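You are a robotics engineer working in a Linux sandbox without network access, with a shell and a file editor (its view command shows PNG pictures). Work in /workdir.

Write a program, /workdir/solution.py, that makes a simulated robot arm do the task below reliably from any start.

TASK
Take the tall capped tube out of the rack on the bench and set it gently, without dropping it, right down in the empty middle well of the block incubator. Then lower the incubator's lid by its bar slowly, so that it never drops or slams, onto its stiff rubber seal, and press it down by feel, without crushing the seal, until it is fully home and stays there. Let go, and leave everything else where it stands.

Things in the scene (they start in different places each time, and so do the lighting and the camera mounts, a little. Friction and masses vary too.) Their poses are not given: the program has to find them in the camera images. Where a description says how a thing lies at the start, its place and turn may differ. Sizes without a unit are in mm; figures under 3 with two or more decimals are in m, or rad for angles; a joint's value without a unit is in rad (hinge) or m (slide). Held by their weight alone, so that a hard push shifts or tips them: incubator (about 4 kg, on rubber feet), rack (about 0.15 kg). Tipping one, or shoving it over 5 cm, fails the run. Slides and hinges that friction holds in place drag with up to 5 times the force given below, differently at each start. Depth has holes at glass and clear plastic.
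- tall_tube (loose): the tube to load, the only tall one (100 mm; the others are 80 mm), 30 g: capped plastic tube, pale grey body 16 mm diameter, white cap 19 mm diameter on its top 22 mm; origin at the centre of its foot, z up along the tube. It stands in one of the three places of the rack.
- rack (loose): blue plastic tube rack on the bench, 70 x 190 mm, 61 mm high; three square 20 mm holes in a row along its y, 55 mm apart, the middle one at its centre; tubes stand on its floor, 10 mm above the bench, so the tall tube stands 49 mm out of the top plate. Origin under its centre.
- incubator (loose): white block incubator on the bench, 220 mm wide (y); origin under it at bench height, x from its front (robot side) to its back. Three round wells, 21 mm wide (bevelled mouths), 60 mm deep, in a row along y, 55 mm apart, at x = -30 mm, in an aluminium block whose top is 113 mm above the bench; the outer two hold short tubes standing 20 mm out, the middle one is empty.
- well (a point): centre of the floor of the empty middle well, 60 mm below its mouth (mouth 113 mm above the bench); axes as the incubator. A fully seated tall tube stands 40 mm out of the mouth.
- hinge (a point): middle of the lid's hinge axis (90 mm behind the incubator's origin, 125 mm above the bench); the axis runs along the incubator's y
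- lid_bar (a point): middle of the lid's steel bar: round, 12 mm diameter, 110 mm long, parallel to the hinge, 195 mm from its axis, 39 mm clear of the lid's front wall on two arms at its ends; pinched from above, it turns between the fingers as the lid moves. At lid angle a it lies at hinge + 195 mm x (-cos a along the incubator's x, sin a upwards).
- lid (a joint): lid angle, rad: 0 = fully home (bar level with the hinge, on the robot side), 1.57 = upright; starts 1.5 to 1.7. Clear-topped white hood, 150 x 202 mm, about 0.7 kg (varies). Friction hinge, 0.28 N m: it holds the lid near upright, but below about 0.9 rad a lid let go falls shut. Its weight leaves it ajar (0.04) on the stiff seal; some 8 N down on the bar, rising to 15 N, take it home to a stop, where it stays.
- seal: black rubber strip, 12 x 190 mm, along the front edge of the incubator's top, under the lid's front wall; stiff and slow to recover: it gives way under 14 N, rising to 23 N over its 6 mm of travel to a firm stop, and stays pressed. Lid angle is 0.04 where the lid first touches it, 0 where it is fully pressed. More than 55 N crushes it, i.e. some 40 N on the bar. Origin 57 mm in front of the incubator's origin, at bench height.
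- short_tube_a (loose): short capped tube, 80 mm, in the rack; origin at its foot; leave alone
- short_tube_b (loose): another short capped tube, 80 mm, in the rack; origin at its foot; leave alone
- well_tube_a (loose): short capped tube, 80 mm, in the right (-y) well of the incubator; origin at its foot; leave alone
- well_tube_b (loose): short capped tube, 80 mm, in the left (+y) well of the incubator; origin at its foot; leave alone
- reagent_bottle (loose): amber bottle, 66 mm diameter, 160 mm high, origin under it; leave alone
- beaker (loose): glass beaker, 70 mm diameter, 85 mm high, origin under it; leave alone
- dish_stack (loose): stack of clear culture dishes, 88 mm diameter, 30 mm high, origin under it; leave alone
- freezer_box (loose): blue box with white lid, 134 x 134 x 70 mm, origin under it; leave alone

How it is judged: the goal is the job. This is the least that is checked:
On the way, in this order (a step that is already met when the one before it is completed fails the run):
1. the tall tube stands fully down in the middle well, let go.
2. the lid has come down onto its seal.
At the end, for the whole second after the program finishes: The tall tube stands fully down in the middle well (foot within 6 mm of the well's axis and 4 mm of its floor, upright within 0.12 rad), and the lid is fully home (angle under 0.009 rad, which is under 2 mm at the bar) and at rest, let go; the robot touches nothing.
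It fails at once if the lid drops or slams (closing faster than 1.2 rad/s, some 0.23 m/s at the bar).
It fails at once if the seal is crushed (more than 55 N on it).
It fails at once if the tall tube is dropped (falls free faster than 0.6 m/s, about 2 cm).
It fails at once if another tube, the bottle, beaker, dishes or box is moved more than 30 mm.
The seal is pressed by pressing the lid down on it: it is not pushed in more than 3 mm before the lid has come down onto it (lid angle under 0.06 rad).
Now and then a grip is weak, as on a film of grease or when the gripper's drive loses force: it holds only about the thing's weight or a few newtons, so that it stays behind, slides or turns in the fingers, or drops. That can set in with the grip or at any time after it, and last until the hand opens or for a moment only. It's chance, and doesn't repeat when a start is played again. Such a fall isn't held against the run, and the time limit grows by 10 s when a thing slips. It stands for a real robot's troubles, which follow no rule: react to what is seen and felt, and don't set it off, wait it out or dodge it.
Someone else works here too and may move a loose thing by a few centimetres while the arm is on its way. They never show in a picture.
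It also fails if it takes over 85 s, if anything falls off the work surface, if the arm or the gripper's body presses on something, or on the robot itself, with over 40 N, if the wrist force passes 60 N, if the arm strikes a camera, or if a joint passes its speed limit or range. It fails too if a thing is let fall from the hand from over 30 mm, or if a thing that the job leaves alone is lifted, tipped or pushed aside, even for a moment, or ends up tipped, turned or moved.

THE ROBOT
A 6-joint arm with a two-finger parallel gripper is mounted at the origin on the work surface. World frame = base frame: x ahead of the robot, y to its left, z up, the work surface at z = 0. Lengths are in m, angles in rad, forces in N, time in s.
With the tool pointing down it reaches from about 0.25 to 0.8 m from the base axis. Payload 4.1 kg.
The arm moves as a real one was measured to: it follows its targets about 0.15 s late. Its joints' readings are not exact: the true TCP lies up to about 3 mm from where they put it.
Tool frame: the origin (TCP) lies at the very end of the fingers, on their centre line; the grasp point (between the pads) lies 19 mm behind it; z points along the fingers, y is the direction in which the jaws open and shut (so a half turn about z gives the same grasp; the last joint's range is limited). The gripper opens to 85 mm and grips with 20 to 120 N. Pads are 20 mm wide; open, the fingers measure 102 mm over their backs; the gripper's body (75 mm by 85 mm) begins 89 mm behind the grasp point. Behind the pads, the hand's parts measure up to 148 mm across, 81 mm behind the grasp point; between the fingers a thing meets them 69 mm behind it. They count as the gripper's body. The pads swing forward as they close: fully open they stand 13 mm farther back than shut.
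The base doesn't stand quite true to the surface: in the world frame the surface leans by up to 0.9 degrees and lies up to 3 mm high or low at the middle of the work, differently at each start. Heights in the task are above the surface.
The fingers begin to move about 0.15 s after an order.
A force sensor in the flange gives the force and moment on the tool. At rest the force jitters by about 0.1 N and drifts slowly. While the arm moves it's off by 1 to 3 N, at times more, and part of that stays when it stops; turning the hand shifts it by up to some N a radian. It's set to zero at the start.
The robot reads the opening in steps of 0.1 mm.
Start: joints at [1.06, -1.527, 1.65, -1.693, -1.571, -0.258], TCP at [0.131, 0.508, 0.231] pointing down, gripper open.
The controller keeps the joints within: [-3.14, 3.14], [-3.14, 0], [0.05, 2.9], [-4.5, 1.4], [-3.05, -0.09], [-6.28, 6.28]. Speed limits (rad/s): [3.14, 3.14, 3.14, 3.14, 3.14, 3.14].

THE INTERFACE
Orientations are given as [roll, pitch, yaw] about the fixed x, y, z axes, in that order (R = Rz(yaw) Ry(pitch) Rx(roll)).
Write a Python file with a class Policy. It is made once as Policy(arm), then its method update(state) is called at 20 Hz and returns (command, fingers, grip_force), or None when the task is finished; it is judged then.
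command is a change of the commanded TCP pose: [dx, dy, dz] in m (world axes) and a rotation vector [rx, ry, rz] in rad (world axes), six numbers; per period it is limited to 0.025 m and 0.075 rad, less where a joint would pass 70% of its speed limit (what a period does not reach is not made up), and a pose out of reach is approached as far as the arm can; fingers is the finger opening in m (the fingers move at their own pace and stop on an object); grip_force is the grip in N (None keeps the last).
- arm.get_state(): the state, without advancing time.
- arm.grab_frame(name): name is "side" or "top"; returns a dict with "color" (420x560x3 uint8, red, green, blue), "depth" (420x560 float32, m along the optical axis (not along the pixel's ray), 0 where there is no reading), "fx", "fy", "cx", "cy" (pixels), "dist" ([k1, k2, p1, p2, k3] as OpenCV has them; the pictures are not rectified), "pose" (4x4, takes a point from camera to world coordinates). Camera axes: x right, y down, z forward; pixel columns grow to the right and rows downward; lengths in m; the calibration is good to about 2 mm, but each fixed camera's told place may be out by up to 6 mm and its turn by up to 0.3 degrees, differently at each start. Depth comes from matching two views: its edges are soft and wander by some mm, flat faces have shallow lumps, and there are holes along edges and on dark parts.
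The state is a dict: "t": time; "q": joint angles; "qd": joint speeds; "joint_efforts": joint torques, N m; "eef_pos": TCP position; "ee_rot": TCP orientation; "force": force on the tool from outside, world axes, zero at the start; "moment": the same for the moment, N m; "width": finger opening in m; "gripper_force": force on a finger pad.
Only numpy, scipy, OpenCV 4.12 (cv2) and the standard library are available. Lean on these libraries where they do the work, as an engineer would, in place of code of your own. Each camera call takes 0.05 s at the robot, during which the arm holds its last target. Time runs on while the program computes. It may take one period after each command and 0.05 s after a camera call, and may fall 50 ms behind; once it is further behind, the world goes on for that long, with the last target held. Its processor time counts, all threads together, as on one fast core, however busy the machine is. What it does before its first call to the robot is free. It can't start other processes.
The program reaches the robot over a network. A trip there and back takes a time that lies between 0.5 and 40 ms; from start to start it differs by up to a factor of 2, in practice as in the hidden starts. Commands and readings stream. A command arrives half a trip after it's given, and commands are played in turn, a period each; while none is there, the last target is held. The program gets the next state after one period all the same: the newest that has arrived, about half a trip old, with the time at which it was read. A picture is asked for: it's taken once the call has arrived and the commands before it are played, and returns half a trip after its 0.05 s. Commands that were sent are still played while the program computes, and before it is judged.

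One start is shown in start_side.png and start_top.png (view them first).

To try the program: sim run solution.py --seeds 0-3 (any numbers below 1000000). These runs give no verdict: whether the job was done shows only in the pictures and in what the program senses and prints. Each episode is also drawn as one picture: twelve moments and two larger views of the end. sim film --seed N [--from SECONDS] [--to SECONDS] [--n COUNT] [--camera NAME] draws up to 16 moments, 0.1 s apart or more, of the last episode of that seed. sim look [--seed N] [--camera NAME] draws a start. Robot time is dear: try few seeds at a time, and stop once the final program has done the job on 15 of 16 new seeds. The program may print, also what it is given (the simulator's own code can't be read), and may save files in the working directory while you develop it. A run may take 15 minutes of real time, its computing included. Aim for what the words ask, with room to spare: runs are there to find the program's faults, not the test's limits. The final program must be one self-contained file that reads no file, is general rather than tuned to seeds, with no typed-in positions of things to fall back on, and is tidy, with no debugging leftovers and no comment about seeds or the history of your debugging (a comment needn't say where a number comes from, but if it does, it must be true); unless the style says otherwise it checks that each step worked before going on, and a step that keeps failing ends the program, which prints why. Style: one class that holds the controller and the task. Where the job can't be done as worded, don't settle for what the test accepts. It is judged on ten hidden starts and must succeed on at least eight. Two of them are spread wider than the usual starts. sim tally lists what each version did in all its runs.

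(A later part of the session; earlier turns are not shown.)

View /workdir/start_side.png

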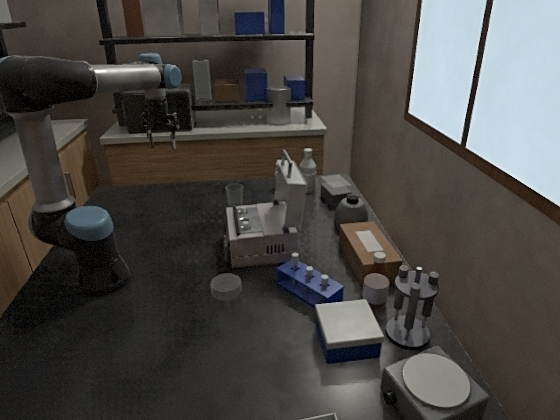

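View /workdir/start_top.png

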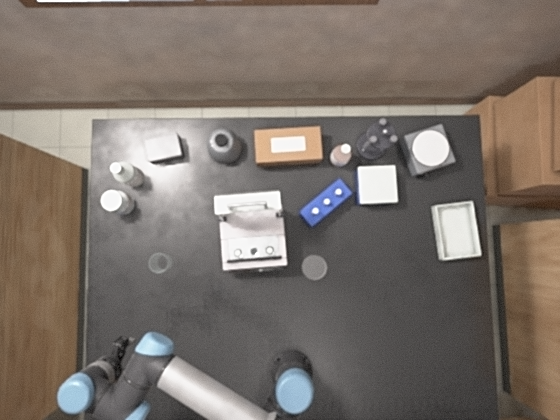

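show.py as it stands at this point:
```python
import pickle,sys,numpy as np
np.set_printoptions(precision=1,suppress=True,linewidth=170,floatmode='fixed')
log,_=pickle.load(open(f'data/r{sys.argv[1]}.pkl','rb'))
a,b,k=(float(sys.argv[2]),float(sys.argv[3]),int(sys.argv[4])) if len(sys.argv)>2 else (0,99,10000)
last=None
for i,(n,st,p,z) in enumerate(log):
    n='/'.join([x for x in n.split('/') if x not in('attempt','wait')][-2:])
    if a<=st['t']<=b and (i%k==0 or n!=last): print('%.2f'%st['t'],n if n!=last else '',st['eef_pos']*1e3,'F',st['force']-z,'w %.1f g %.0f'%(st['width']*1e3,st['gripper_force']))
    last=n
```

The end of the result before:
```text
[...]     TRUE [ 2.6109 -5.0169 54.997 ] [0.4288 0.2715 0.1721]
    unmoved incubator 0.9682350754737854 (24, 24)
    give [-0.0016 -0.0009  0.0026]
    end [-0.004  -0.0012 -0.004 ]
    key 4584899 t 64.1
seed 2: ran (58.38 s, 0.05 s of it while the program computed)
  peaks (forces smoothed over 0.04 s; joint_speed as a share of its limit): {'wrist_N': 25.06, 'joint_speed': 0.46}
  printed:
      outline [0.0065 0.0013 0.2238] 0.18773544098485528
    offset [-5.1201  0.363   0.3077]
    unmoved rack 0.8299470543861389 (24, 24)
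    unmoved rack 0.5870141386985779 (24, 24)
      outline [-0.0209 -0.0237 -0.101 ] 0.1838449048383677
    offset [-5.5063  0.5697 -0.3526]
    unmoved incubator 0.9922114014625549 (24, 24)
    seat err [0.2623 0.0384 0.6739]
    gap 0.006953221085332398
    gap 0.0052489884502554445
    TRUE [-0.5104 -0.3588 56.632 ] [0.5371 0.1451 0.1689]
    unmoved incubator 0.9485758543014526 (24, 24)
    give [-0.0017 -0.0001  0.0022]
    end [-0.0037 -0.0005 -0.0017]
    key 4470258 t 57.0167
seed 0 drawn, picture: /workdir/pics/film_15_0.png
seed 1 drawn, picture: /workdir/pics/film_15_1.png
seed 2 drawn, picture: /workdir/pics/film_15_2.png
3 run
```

```bash
cd /workdir; python3 show.py 4575122 13.5 22 4;python3 show.py 4470258 13 19 4; python3 show.py 4470258 32 54 4; python3 show.py 4584899 53 60 3; python3 show.py 4584899 14 23 100
```

View /workdir/pics/film_15_0.png

```text
13.57  [485.3 127.8 195.1] F [ 8.0 -7.4 -0.5] w 17.8 g 16
13.62 place_tube/lower_by_feel [485.3 127.8 194.9] F [0.0 0.0 0.0] w 17.8 g 16
13.78  [485.3 127.8 194.6] F [0.1 0.1 0.2] w 17.8 g 16
13.97  [485.3 127.8 193.4] F [-0.5  0.2  0.7] w 17.8 g 16
14.18  [485.3 127.9 192.0] F [-0.1  0.5  0.3] w 17.8 g 16
14.38  [485.3 127.9 190.6] F [0.0 0.0 0.4] w 17.8 g 16
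14.57  [485.3 127.9 189.2] F [ 0.1 -0.1  0.3] w 17.8 g 16
14.78  [485.3 127.9 187.9] F [0.3 0.1 0.1] w 17.8 g 16
14.97  [485.3 127.9 186.4] F [0.1 0.2 0.0] w 17.8 g 16
15.18  [485.3 127.9 185.0] F [-0.1  0.1  0.4] w 17.8 g 16
15.38  [485.3 127.9 183.6] F [ 0.2 -0.2  0.1] w 17.8 g 16
15.57  [485.3 128.0 182.2] F [ 0.0 -0.4  0.4] w 17.8 g 16
15.78  [485.3 128.0 180.8] F [ 0.3  0.3 -0.3] w 17.8 g 16
15.97  [485.3 128.0 179.4] F [-0.0  0.7  0.1] w 17.8 g 16
16.18  [485.4 128.0 176.7] F [0.1 0.1 0.3] w 17.8 g 16
16.38  [485.3 128.0 171.1] F [-0.4 -0.3 -0.0] w 17.8 g 16
16.57  [485.3 128.1 165.1] F [0.1 0.1 0.0] w 17.8 g 16
16.77  [485.3 128.2 159.2] F [0.0 0.2 0.1] w 17.8 g 16
16.98  [485.3 128.2 153.2] F [-0.1 -0.1  0.1] w 17.8 g 16
17.18  [485.3 128.3 147.1] F [0.1 0.2 0.3] w 17.8 g 16
17.38  [485.3 128.3 141.2] F [ 0.2 -0.3 -0.2] w 17.8 g 16
17.57  [485.3 128.4 135.7] F [-0.3  0.2 -0.6] w 17.8 g 16
17.77  [485.3 128.4 133.6] F [-0.0  0.5 -0.1] w 17.8 g 16
17.98  [485.3 128.4 132.1] F [-0.1  0.4  0.4] w 17.8 g 16
18.18  [485.3 128.4 130.7] F [ 0.5  0.2 -0.1] w 17.8 g 16
18.38  [485.3 128.4 129.3] F [0.1 0.1 0.4] w 17.8 g 16
18.57  [485.3 128.5 127.9] F [-0.0  0.1  2.2] w 17.8 g 16
18.77  [485.4 128.5 126.9] F [-0.1  0.1  2.0] w 17.8 g 16
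18.98  [485.4 128.5 126.2] F [-0.1 -0.2  1.9] w 17.8 g 16
19.18  [485.4 128.5 125.5] F [0.2 0.3 2.1] w 17.8 g 17
19.38  [485.4 128.5 124.9] F [-0.1  0.1  1.8] w 17.8 g 17
19.57  [485.4 128.5 124.3] F [0.5 0.4 2.1] w 17.8 g 17
19.77  [485.4 128.5 123.6] F [0.1 0.3 2.3] w 17.8 g 17
19.98  [485.4 128.5 123.1] F [0.2 0.1 2.3] w 17.8 g 17
20.18  [485.4 128.5 122.5] F [0.6 0.4 2.5] w 17.9 g 16
20.38  [485.4 128.5 122.0] F [0.2 0.1 2.1] w 17.9 g 16
20.57  [485.4 128.5 121.4] F [0.6 0.2 2.1] w 17.9 g 16
20.77  [485.4 128.5 120.8] F [0.2 0.2 2.0] w 17.9 g 16
20.98  [485.4 128.5 120.2] F [0.3 0.2 1.9] w 17.9 g 16
21.18  [485.4 128.5 119.5] F [-0.0  0.2  2.3] w 17.9 g 16
21.38  [485.4 128.6 118.9] F [0.1 0.3 2.6] w 17.9 g 16
21.57  [485.4 128.6 118.3] F [0.3 0.6 2.0] w 17.9 g 16
21.77  [485.5 128.6 117.8] F [0.1 0.4 4.7] w 18.1 g 17
21.98  [485.8 128.6 117.8] F [-0.1  0.4  8.1] w 18.2 g 16
13.09 place_tube/move [537.5 144.3 253.9] F [-2.3 -1.7 -0.5] w 16.2 g 41
13.14  [537.4 144.3 253.9] F [-2.1 -1.8 -0.5] w 16.2 g 41
13.34  [537.5 144.3 252.4] F [-2.0 -1.7 -0.2] w 16.2 g 41
13.54  [537.5 144.4 243.6] F [-2.5 -1.0  0.1] w 16.2 g 41
13.74  [537.6 144.7 228.1] F [-2.1 -1.9 -0.7] w 16.2 g 41
13.94  [537.5 144.9 210.7] F [-1.9 -0.9 -0.3] w 16.2 g 41
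14.14  [537.5 145.1 196.9] F [-1.5 -1.0  0.3] w 16.2 g 41
14.34  [537.4 145.2 191.0] F [-1.9 -0.7 -0.7] w 16.2 g 41
14.44 place_tube/lower_by_feel [537.5 145.2 190.5] F [0.0 0.0 0.0] w 16.2 g 41
14.54  [537.5 145.2 190.3] F [-0.5  0.0 -0.2] w 16.2 g 41
14.74  [537.5 145.2 189.3] F [-0.0  0.1 -0.0] w 16.2 g 41
14.94  [537.5 145.2 187.9] F [-0.2 -0.2 -0.3] w 16.2 g 41
15.14  [537.5 145.2 186.5] F [-0.2  0.2  0.0] w 16.2 g 41
15.34  [537.5 145.3 185.1] F [-0.2  0.2 -0.1] w 16.2 g 41
15.54  [537.5 145.3 183.7] F [-0.4  0.1 -0.0] w 16.2 g 41
15.74  [537.5 145.3 182.3] F [-0.2  0.1  0.0] w 16.2 g 41
15.94  [537.5 145.3 180.9] F [-0.2  0.4  0.1] w 16.2 g 41
16.14  [537.5 145.3 179.6] F [-0.4  0.1  0.1] w 16.2 g 41
16.34  [537.5 145.3 178.2] F [-0.2 -0.3 -0.0] w 16.2 g 41
16.54  [537.5 145.4 176.7] F [-0.1 -0.4 -0.1] w 16.2 g 41
16.74  [537.6 145.4 175.4] F [-0.1 -0.3 -0.0] w 16.2 g 41
16.94  [537.6 145.4 173.5] F [-0.2 -0.2  0.4] w 16.2 g 41
17.14  [537.6 145.4 168.3] F [-0.3  0.2 -0.4] w 16.2 g 41
17.34  [537.6 145.5 162.4] F [-0.3  0.5  0.1] w 16.2 g 41
17.54  [537.7 145.6 156.4] F [-0.0  0.2 -0.1] w 16.2 g 41
17.74  [537.7 145.6 150.4] F [-0.1 -0.6 -0.4] w 16.2 g 41
17.94  [537.8 145.7 144.4] F [-0.2 -0.3 -0.2] w 16.2 g 41
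18.14  [537.8 145.8 138.4] F [-0.0  0.2 -0.1] w 16.2 g 41
18.34  [537.8 145.8 132.4] F [ 0.4 -0.1 -0.4] w 16.2 g 41
18.54  [537.8 145.8 128.5] F [-0.3 -0.0 -0.4] w 16.2 g 41
18.74  [537.9 145.9 126.9] F [ 0.0  0.3 -0.1] w 16.2 g 41
18.94  [537.9 145.9 125.5] F [-0.1  0.3 -0.2] w 16.2 g 41
32.14  [171.6 472.8 257.6] F [2.1 1.0 0.5] w 40.0 g 0
32.34  [143.8 497.3 259.2] F [2.6 2.3 1.2] w 40.0 g 0
32.54  [132.7 507.0 259.9] F [1.8 1.1 0.4] w 40.0 g 0
32.74 survey/look [131.4 508.2 260.0] F [2.2 0.8 0.3] w 40.0 g 0
33.29 close_lid/move [131.3 508.3 260.0] F [2.4 0.6 0.3] w 40.0 g 0
33.39  [131.4 508.3 260.0] F [2.5 0.8 0.4] w 40.0 g 0
33.59  [138.3 508.3 260.8] F [ 0.9  1.2 -0.1] w 40.0 g 0
33.79  [165.1 507.6 263.6] F [0.3 1.1 0.2] w 40.0 g 0
33.99  [211.8 504.1 269.1] F [ 1.3  0.3 -0.2] w 40.0 g 0
34.19  [273.5 494.8 277.1] F [1.7 1.8 1.0] w 40.0 g 0
34.39  [343.5 476.7 287.6] F [0.7 1.7 0.3] w 40.0 g 0
34.59  [414.0 448.8 300.5] F [0.9 3.0 0.2] w 40.0 g 0
34.79  [477.6 412.3 315.2] F [3.5 0.3 1.6] w 40.0 g 0
34.99  [528.4 370.4 330.9] F [1.5 2.6 0.8] w 40.0 g 0
35.19  [563.1 318.7 348.1] F [2.3 3.0 0.4] w 40.0 g 0
35.39  [585.1 239.1 369.6] F [0.5 3.0 2.1] w 40.0 g 0
35.59  [600.4 169.8 386.2] F [0.9 0.5 1.3] w 40.0 g 0
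35.79  [614.2 139.3 392.4] F [1.9 0.9 2.5] w 40.0 g 0
35.99  [626.6 134.6 374.0] F [2.5 1.3 1.8] w 40.0 g 0
36.19  [633.7 134.0 352.7] F [2.1 1.5 0.8] w 40.0 g 0
36.39  [635.4 133.9 347.8] F [1.6 1.5 0.8] w 40.0 g 0
36.49 check_unmoved/look [635.5 133.9 347.5] F [1.2 1.3 1.1] w 40.0 g 0
36.69 close_lid/move [635.6 133.9 347.5] F [1.2 1.1 1.4] w 40.0 g 0
36.74  [635.6 133.9 347.5] F [1.4 1.0 1.5] w 40.0 g 0
36.94  [636.0 133.9 346.6] F [1.7 1.1 1.5] w 40.0 g 0
37.14  [638.2 133.8 341.3] F [2.2 1.5 1.1] w 40.0 g 0
37.34  [642.0 133.6 331.7] F [1.8 2.0 1.4] w 40.0 g 0
37.54  [646.4 133.3 320.8] F [1.2 1.3 1.4] w 40.0 g 0
37.74  [650.1 133.1 311.5] F [1.9 1.3 0.5] w 40.0 g 0
37.94  [652.1 132.9 306.6] F [1.5 1.1 1.4] w 40.0 g 0
38.09 close_lid/set_fingers [652.4 132.9 305.9] F [0.0 0.0 0.0] w 40.0 g 0
38.14  [652.4 132.9 305.8] F [ 0.2  0.0 -0.1] w 40.0 g 0
38.34  [652.5 132.9 305.8] F [ 0.3 -0.0  0.1] w 30.4 g 0
38.54  [652.3 133.0 305.7] F [-2.6 -0.2  0.4] w 8.6 g 43
38.69 close_lid [652.3 132.9 305.7] F [-2.6 -0.4  0.4] w 8.6 g 43
38.74  [652.3 133.0 305.7] F [-2.5 -0.2  0.5] w 8.6 g 43
38.94  [652.2 133.0 305.7] F [ 0.1 -0.2 -0.0] w 8.6 g 43
39.14  [651.0 133.1 305.7] F [ 6.4  0.6 -1.8] w 8.6 g 42
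39.34  [648.0 133.3 305.6] F [ 7.1  0.1 -1.7] w 8.6 g 42
39.54  [643.4 133.7 305.1] F [ 7.7  0.5 -2.0] w 8.6 g 42
39.74  [637.3 134.3 304.5] F [ 8.5  0.2 -1.9] w 8.6 g 42
39.94  [629.9 134.9 303.5] F [7.5 0.3 0.5] w 8.6 g 42
40.14  [621.2 135.7 302.0] F [ 7.9 -0.9  2.1] w 8.6 g 42
40.34  [611.3 136.5 299.8] F [ 7.1 -0.4  4.1] w 8.6 g 42
40.54  [600.5 137.5 296.8] F [ 5.2 -0.6  7.7] w 8.6 g 42
40.74  [588.9 138.6 292.8] F [ 3.9 -1.0 11.2] w 8.6 g 42
40.94  [576.7 139.7 287.7] F [ 2.8 -1.2 11.4] w 8.6 g 42
41.14  [564.0 140.9 281.2] F [-0.7 -0.6 13.0] w 8.6 g 42
41.34  [551.4 142.0 273.4] F [ 1.7 -1.0  9.7] w 8.6 g 42
41.54  [539.2 143.1 264.5] F [-1.4 -1.7 13.3] w 8.6 g 42
41.74  [527.6 144.2 254.4] F [ 1.9 -0.1  6.2] w 8.6 g 41
41.94  [516.9 145.3 243.4] F [ 1.6 -0.2  5.7] w 8.6 g 41
42.14  [507.3 146.2 231.7] F [-2.6 -0.9  8.5] w 8.6 g 41
42.34  [498.7 147.1 219.4] F [-0.4 -0.7  7.0] w 8.6 g 41
42.54  [491.4 147.9 207.1] F [ 0.3 -0.8  6.1] w 8.6 g 41
42.74  [485.2 148.5 194.7] F [ 0.4 -0.2  5.0] w 8.6 g 41
42.94  [480.2 149.1 182.8] F [ 1.6 -1.0  4.3] w 8.6 g 41
43.14  [476.3 149.6 171.5] F [ 0.1 -0.7  5.4] w 8.6 g 42
43.34  [473.4 149.9 161.0] F [-0.2 -0.0  4.3] w 8.6 g 42
43.54  [471.4 150.2 151.6] F [-0.1 -0.5  5.2] w 8.6 g 42
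43.74  [469.8 150.4 143.3] F [-0.6 -0.5  4.8] w 8.6 g 42
43.94  [469.0 150.6 136.6] F [ 0.3 -0.9  3.6] w 8.6 g 42
44.14  [468.4 150.7 131.2] F [-0.0 -0.6  3.8] w 8.6 g 42
44.34  [468.1 150.8 127.4] F [ 0.0 -0.6  3.8] w 8.6 g 42
44.54  [467.9 150.8 125.1] F [-0.4 -0.8  4.0] w 8.6 g 42
44.74  [467.8 150.8 124.2] F [-2.5 -0.3  5.2] w 4.8 g 96
44.94  [467.8 150.8 123.0] F [-3.3 -0.9  5.5] w 4.8 g 96
45.14  [467.8 150.9 121.9] F [-3.4 -0.5  5.6] w 4.8 g 96
45.34  [467.8 150.9 120.8] F [-3.6 -0.5  6.0] w 4.8 g 96
45.54  [467.7 150.9 119.7] F [-3.3 -0.6  5.8] w 4.8 g 96
45.74  [467.8 150.9 119.1] F [-11.5  -1.5  16.4] w 4.8 g 97
45.94  [467.7 150.9 118.8] F [-6.9 -0.4 16.4] w 4.8 g 97
46.14  [467.5 150.9 118.7] F [-3.3 -0.4 16.4] w 4.8 g 97
46.34  [467.5 150.9 118.3] F [-2.7 -0.0 16.6] w 4.8 g 97
46.54  [467.5 150.9 117.9] F [-2.9  0.3 17.2] w 4.8 g 97
46.74  [467.5 150.9 117.5] F [-3.5  0.1 17.5] w 4.8 g 97
46.94  [467.5 150.9 117.1] F [-3.1 -0.1 18.2] w 4.8 g 97
47.14  [467.4 150.9 116.7] F [-3.4 -0.2 18.4] w 4.8 g 97
47.34  [467.4 150.9 116.4] F [-3.5 -0.3 19.0] w 4.8 g 97
47.54  [467.4 150.9 116.1] F [-3.2 -0.4 19.3] w 4.8 g 97
47.74  [467.4 150.9 115.8] F [-3.2 -0.3 19.6] w 4.8 g 97
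47.94  [467.4 150.9 115.4] F [-3.1 -0.2 19.9] w 4.8 g 97
48.14  [467.4 150.9 115.1] F [-2.9 -0.0 20.2] w 4.8 g 97
48.34  [467.4 150.9 114.8] F [-2.9  0.1 20.7] w 4.8 g 97
48.54  [467.4 150.9 114.5] F [-3.3 -0.4 21.1] w 4.8 g 98
48.74  [467.4 150.9 114.2] F [-3.6 -0.1 21.1] w 4.8 g 98
48.94  [467.4 150.9 114.0] F [-3.0 -0.1 21.9] w 4.8 g 98
49.14  [467.4 151.0 113.7] F [-3.1 -0.1 22.0] w 4.8 g 98
49.34  [467.4 150.9 113.4] F [-3.2  0.2 22.2] w 4.8 g 98
49.54  [467.4 151.0 113.2] F [-2.7 -0.3 22.6] w 4.8 g 98
49.74  [467.4 151.0 113.0] F [-3.3  0.1 22.9] w 4.8 g 98
49.94  [467.4 151.0 112.7] F [-3.3 -0.0 23.1] w 4.8 g 98
50.14  [467.3 151.0 112.5] F [-3.0 -0.2 23.1] w 4.8 g 98
50.34  [467.3 151.0 112.3] F [-3.1 -0.1 23.8] w 4.8 g 98
50.54  [467.3 151.0 112.1] F [-3.0 -0.0 24.0] w 4.8 g 98
50.74  [467.3 151.0 111.9] F [-2.8 -0.1 24.2] w 4.8 g 98
50.94  [467.3 151.0 111.7] F [-3.2  0.1 24.4] w 4.8 g 98
51.14  [467.3 151.0 111.5] F [-3.1 -0.2 25.0] w 4.8 g 98
51.34  [467.3 151.0 111.3] F [-3.0 -0.1 24.9] w 4.8 g 98
51.54  [467.3 151.0 111.3] F [-2.9  0.0 25.0] w 4.8 g 98
51.74  [467.3 151.0 111.3] F [-2.8  0.2 24.6] w 4.8 g 98
51.94  [467.3 151.0 111.4] F [ 2.0  0.3 18.7] w 4.8 g 97
52.14  [467.1 151.0 111.5] F [ 0.9  0.5 18.9] w 4.8 g 97
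52.34  [466.9 151.0 111.6] F [ 7.3  1.0 11.6] w 4.8 g 96
52.54 close_lid/set_fingers [466.8 150.9 111.7] F [13.5  1.5  4.4] w 4.8 g 95
52.74  [466.8 150.9 111.7] F [11.2  1.9  4.6] w 7.5 g 60
52.94  [465.1 150.9 110.1] F [ 0.6 -0.0 -0.0] w 33.8 g 0
53.14 close_lid/move [465.1 150.9 110.1] F [ 0.4  0.0 -0.1] w 34.1 g 0
53.34  [464.7 150.9 111.0] F [-0.0  0.2 -0.4] w 34.1 g 0
53.54  [460.6 151.2 121.0] F [ 0.5  0.3 -1.6] w 34.1 g 0
53.74  [452.9 151.7 140.6] F [ 1.6  0.4 -0.7] w 34.1 g 0
53.94  [444.7 152.2 161.1] F [ 0.2  0.1 -0.8] w 34.1 g 0
53.10  [355.6 261.7 124.7] F [-2.6 -2.2  4.6] w 4.5 g 96
53.25  [355.6 261.7 123.8] F [-5.1 -2.4  8.9] w 4.5 g 96
53.40  [355.6 261.7 123.4] F [-10.7  -4.8  15.9] w 4.5 g 97
53.55  [355.5 261.7 123.1] F [-7.3 -3.1 15.5] w 4.5 g 97
53.70  [355.4 261.6 123.0] F [-3.9 -1.9 15.5] w 4.5 g 97
53.85  [355.3 261.6 122.8] F [-2.5 -1.1 15.4] w 4.5 g 97
54.00  [355.3 261.6 122.6] F [-2.1 -0.9 16.0] w 4.5 g 97
54.15  [355.3 261.6 122.3] F [-2.4 -1.2 16.2] w 4.5 g 97
54.30  [355.3 261.6 121.9] F [-2.8 -1.2 16.9] w 4.5 g 97
54.45  [355.3 261.6 121.6] F [-2.9 -1.3 16.9] w 4.5 g 97
54.60  [355.2 261.6 121.3] F [-3.1 -1.1 17.2] w 4.5 g 97
54.75  [355.2 261.6 121.0] F [-2.8 -1.0 17.3] w 4.5 g 97
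54.90  [355.2 261.6 120.7] F [-2.7 -0.8 17.7] w 4.5 g 97
55.05  [355.2 261.6 120.4] F [-2.7 -0.8 18.1] w 4.5 g 97
55.20  [355.2 261.6 120.1] F [-2.9 -0.7 18.3] w 4.5 g 97
55.35  [355.1 261.6 119.9] F [-2.7 -0.8 18.8] w 4.5 g 97
55.50  [355.1 261.6 119.6] F [-3.0 -0.5 19.0] w 4.5 g 97
55.65  [355.1 261.6 119.3] F [-2.6 -0.7 19.3] w 4.5 g 97
55.80  [355.1 261.6 119.1] F [-3.0 -0.7 19.8] w 4.5 g 97
55.95  [355.1 261.6 118.8] F [-2.4 -0.7 19.5] w 4.5 g 97
56.10  [355.1 261.6 118.6] F [-2.6 -0.7 19.8] w 4.5 g 97
56.25  [355.1 261.6 118.3] F [-2.6 -0.8 20.1] w 4.5 g 97
56.40  [355.1 261.6 118.1] F [-2.7 -0.6 20.5] w 4.5 g 97
56.55  [355.1 261.6 117.8] F [-2.5 -1.0 20.6] w 4.5 g 97
56.70  [355.1 261.6 117.6] F [-2.6 -0.9 20.9] w 4.5 g 97
56.85  [355.0 261.6 117.4] F [-2.9 -0.8 21.1] w 4.5 g 97
57.00  [355.0 261.6 117.2] F [-2.7 -1.1 21.4] w 4.5 g 97
57.15  [355.0 261.6 117.0] F [-2.6 -0.9 21.6] w 4.5 g 97
57.30  [355.0 261.6 116.8] F [-2.5 -0.9 22.0] w 4.5 g 97
57.45  [355.0 261.6 116.6] F [-2.5 -1.0 22.2] w 4.5 g 97
57.60  [355.0 261.6 116.4] F [-2.4 -0.8 22.7] w 4.5 g 97
57.75  [355.0 261.6 116.2] F [-2.3 -0.7 22.6] w 4.5 g 97
57.90  [355.0 261.6 116.0] F [-2.3 -0.4 23.0] w 4.5 g 97
58.05  [355.0 261.6 115.9] F [-2.4 -0.8 23.1] w 4.5 g 97
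58.20  [355.0 261.6 115.7] F [-2.5 -0.8 23.4] w 4.5 g 97
58.35  [355.0 261.6 115.5] F [-2.5 -0.8 23.8] w 4.5 g 97
58.50  [355.0 261.6 115.4] F [-2.5 -0.7 23.8] w 4.5 g 97
58.65  [355.0 261.6 115.2] F [-2.6 -1.2 24.1] w 4.5 g 97
58.80  [355.0 261.6 115.1] F [-4.0 -1.7 26.4] w 4.5 g 98
58.95  [355.0 261.6 115.1] F [-4.2 -1.8 27.3] w 4.5 g 98
59.10  [355.0 261.6 115.1] F [-4.6 -2.0 27.3] w 4.5 g 98
59.25  [355.0 261.6 115.1] F [-4.5 -1.9 27.6] w 4.5 g 98
59.40  [355.0 261.6 115.1] F [-3.2 -1.1 25.6] w 4.5 g 98
59.55  [354.9 261.6 115.2] F [ 0.8  0.0 20.6] w 4.5 g 97
59.70  [354.9 261.6 115.3] F [ 5.2  1.8 14.9] w 4.5 g 96
59.85  [354.7 261.5 115.4] F [ 2.1  0.9 17.1] w 4.5 g 96
60.00  [354.6 261.5 115.5] F [ 5.4  2.2 12.5] w 4.5 g 96
14.14 place_tube/lower_by_feel [425.5 275.7 195.4] F [0.0 0.0 0.0] w 16.1 g 41
15.84 place_tube/move [425.8 275.8 186.9] F [-0.2 -0.8  8.0] w 16.1 g 42
16.24 place_tube [427.3 276.1 189.2] F [-0.3  0.2 -0.3] w 16.1 g 41
16.34 place_tube/lower_by_feel [428.9 276.5 189.3] F [ 0.1 -0.2 -0.6] w 16.1 g 41
17.24 place_tube/move [430.0 276.7 186.9] F [-0.5 -0.2  7.7] w 16.1 g 42
17.64 place_tube [428.9 277.9 189.2] F [ 0.2 -0.1 -0.9] w 16.1 g 41
17.74 place_tube/lower_by_feel [427.6 279.3 189.4] F [ 0.3  0.6 -0.8] w 16.1 g 41
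18.64 place_tube/move [427.1 280.0 187.1] F [-0.1 -0.8  7.8] w 16.1 g 42
19.04 place_tube [425.4 279.7 189.4] F [ 0.5 -0.5 -0.8] w 16.1 g 41
19.14 place_tube/lower_by_feel [423.6 279.3 189.6] F [ 0.4 -0.5 -0.5] w 16.1 g 41
20.04 place_tube/move [422.8 279.1 187.1] F [-0.6 -0.7  8.0] w 16.1 g 42
20.44 place_tube [422.2 277.5 189.4] F [ 0.8  0.5 -1.0] w 16.1 g 41
20.54 place_tube/lower_by_feel [421.5 275.8 189.6] F [ 0.6  0.1 -0.2] w 16.1 g 41
21.24  [421.5 275.0 187.0] F [ 0.4 -0.8 10.8] w 16.1 g 42
21.44 place_tube/move [421.4 274.9 187.1] F [-0.1 -0.5  7.9] w 16.1 g 42
21.84 place_tube [422.4 273.7 189.4] F [-0.0  0.4 -0.3] w 16.1 g 41
21.94 place_tube/lower_by_feel [423.5 272.3 189.5] F [-0.1 -0.2 -0.7] w 16.1 g 41
22.84 place_tube/move [424.4 271.6 187.0] F [0.0 0.0 8.2] w 16.1 g 42
```

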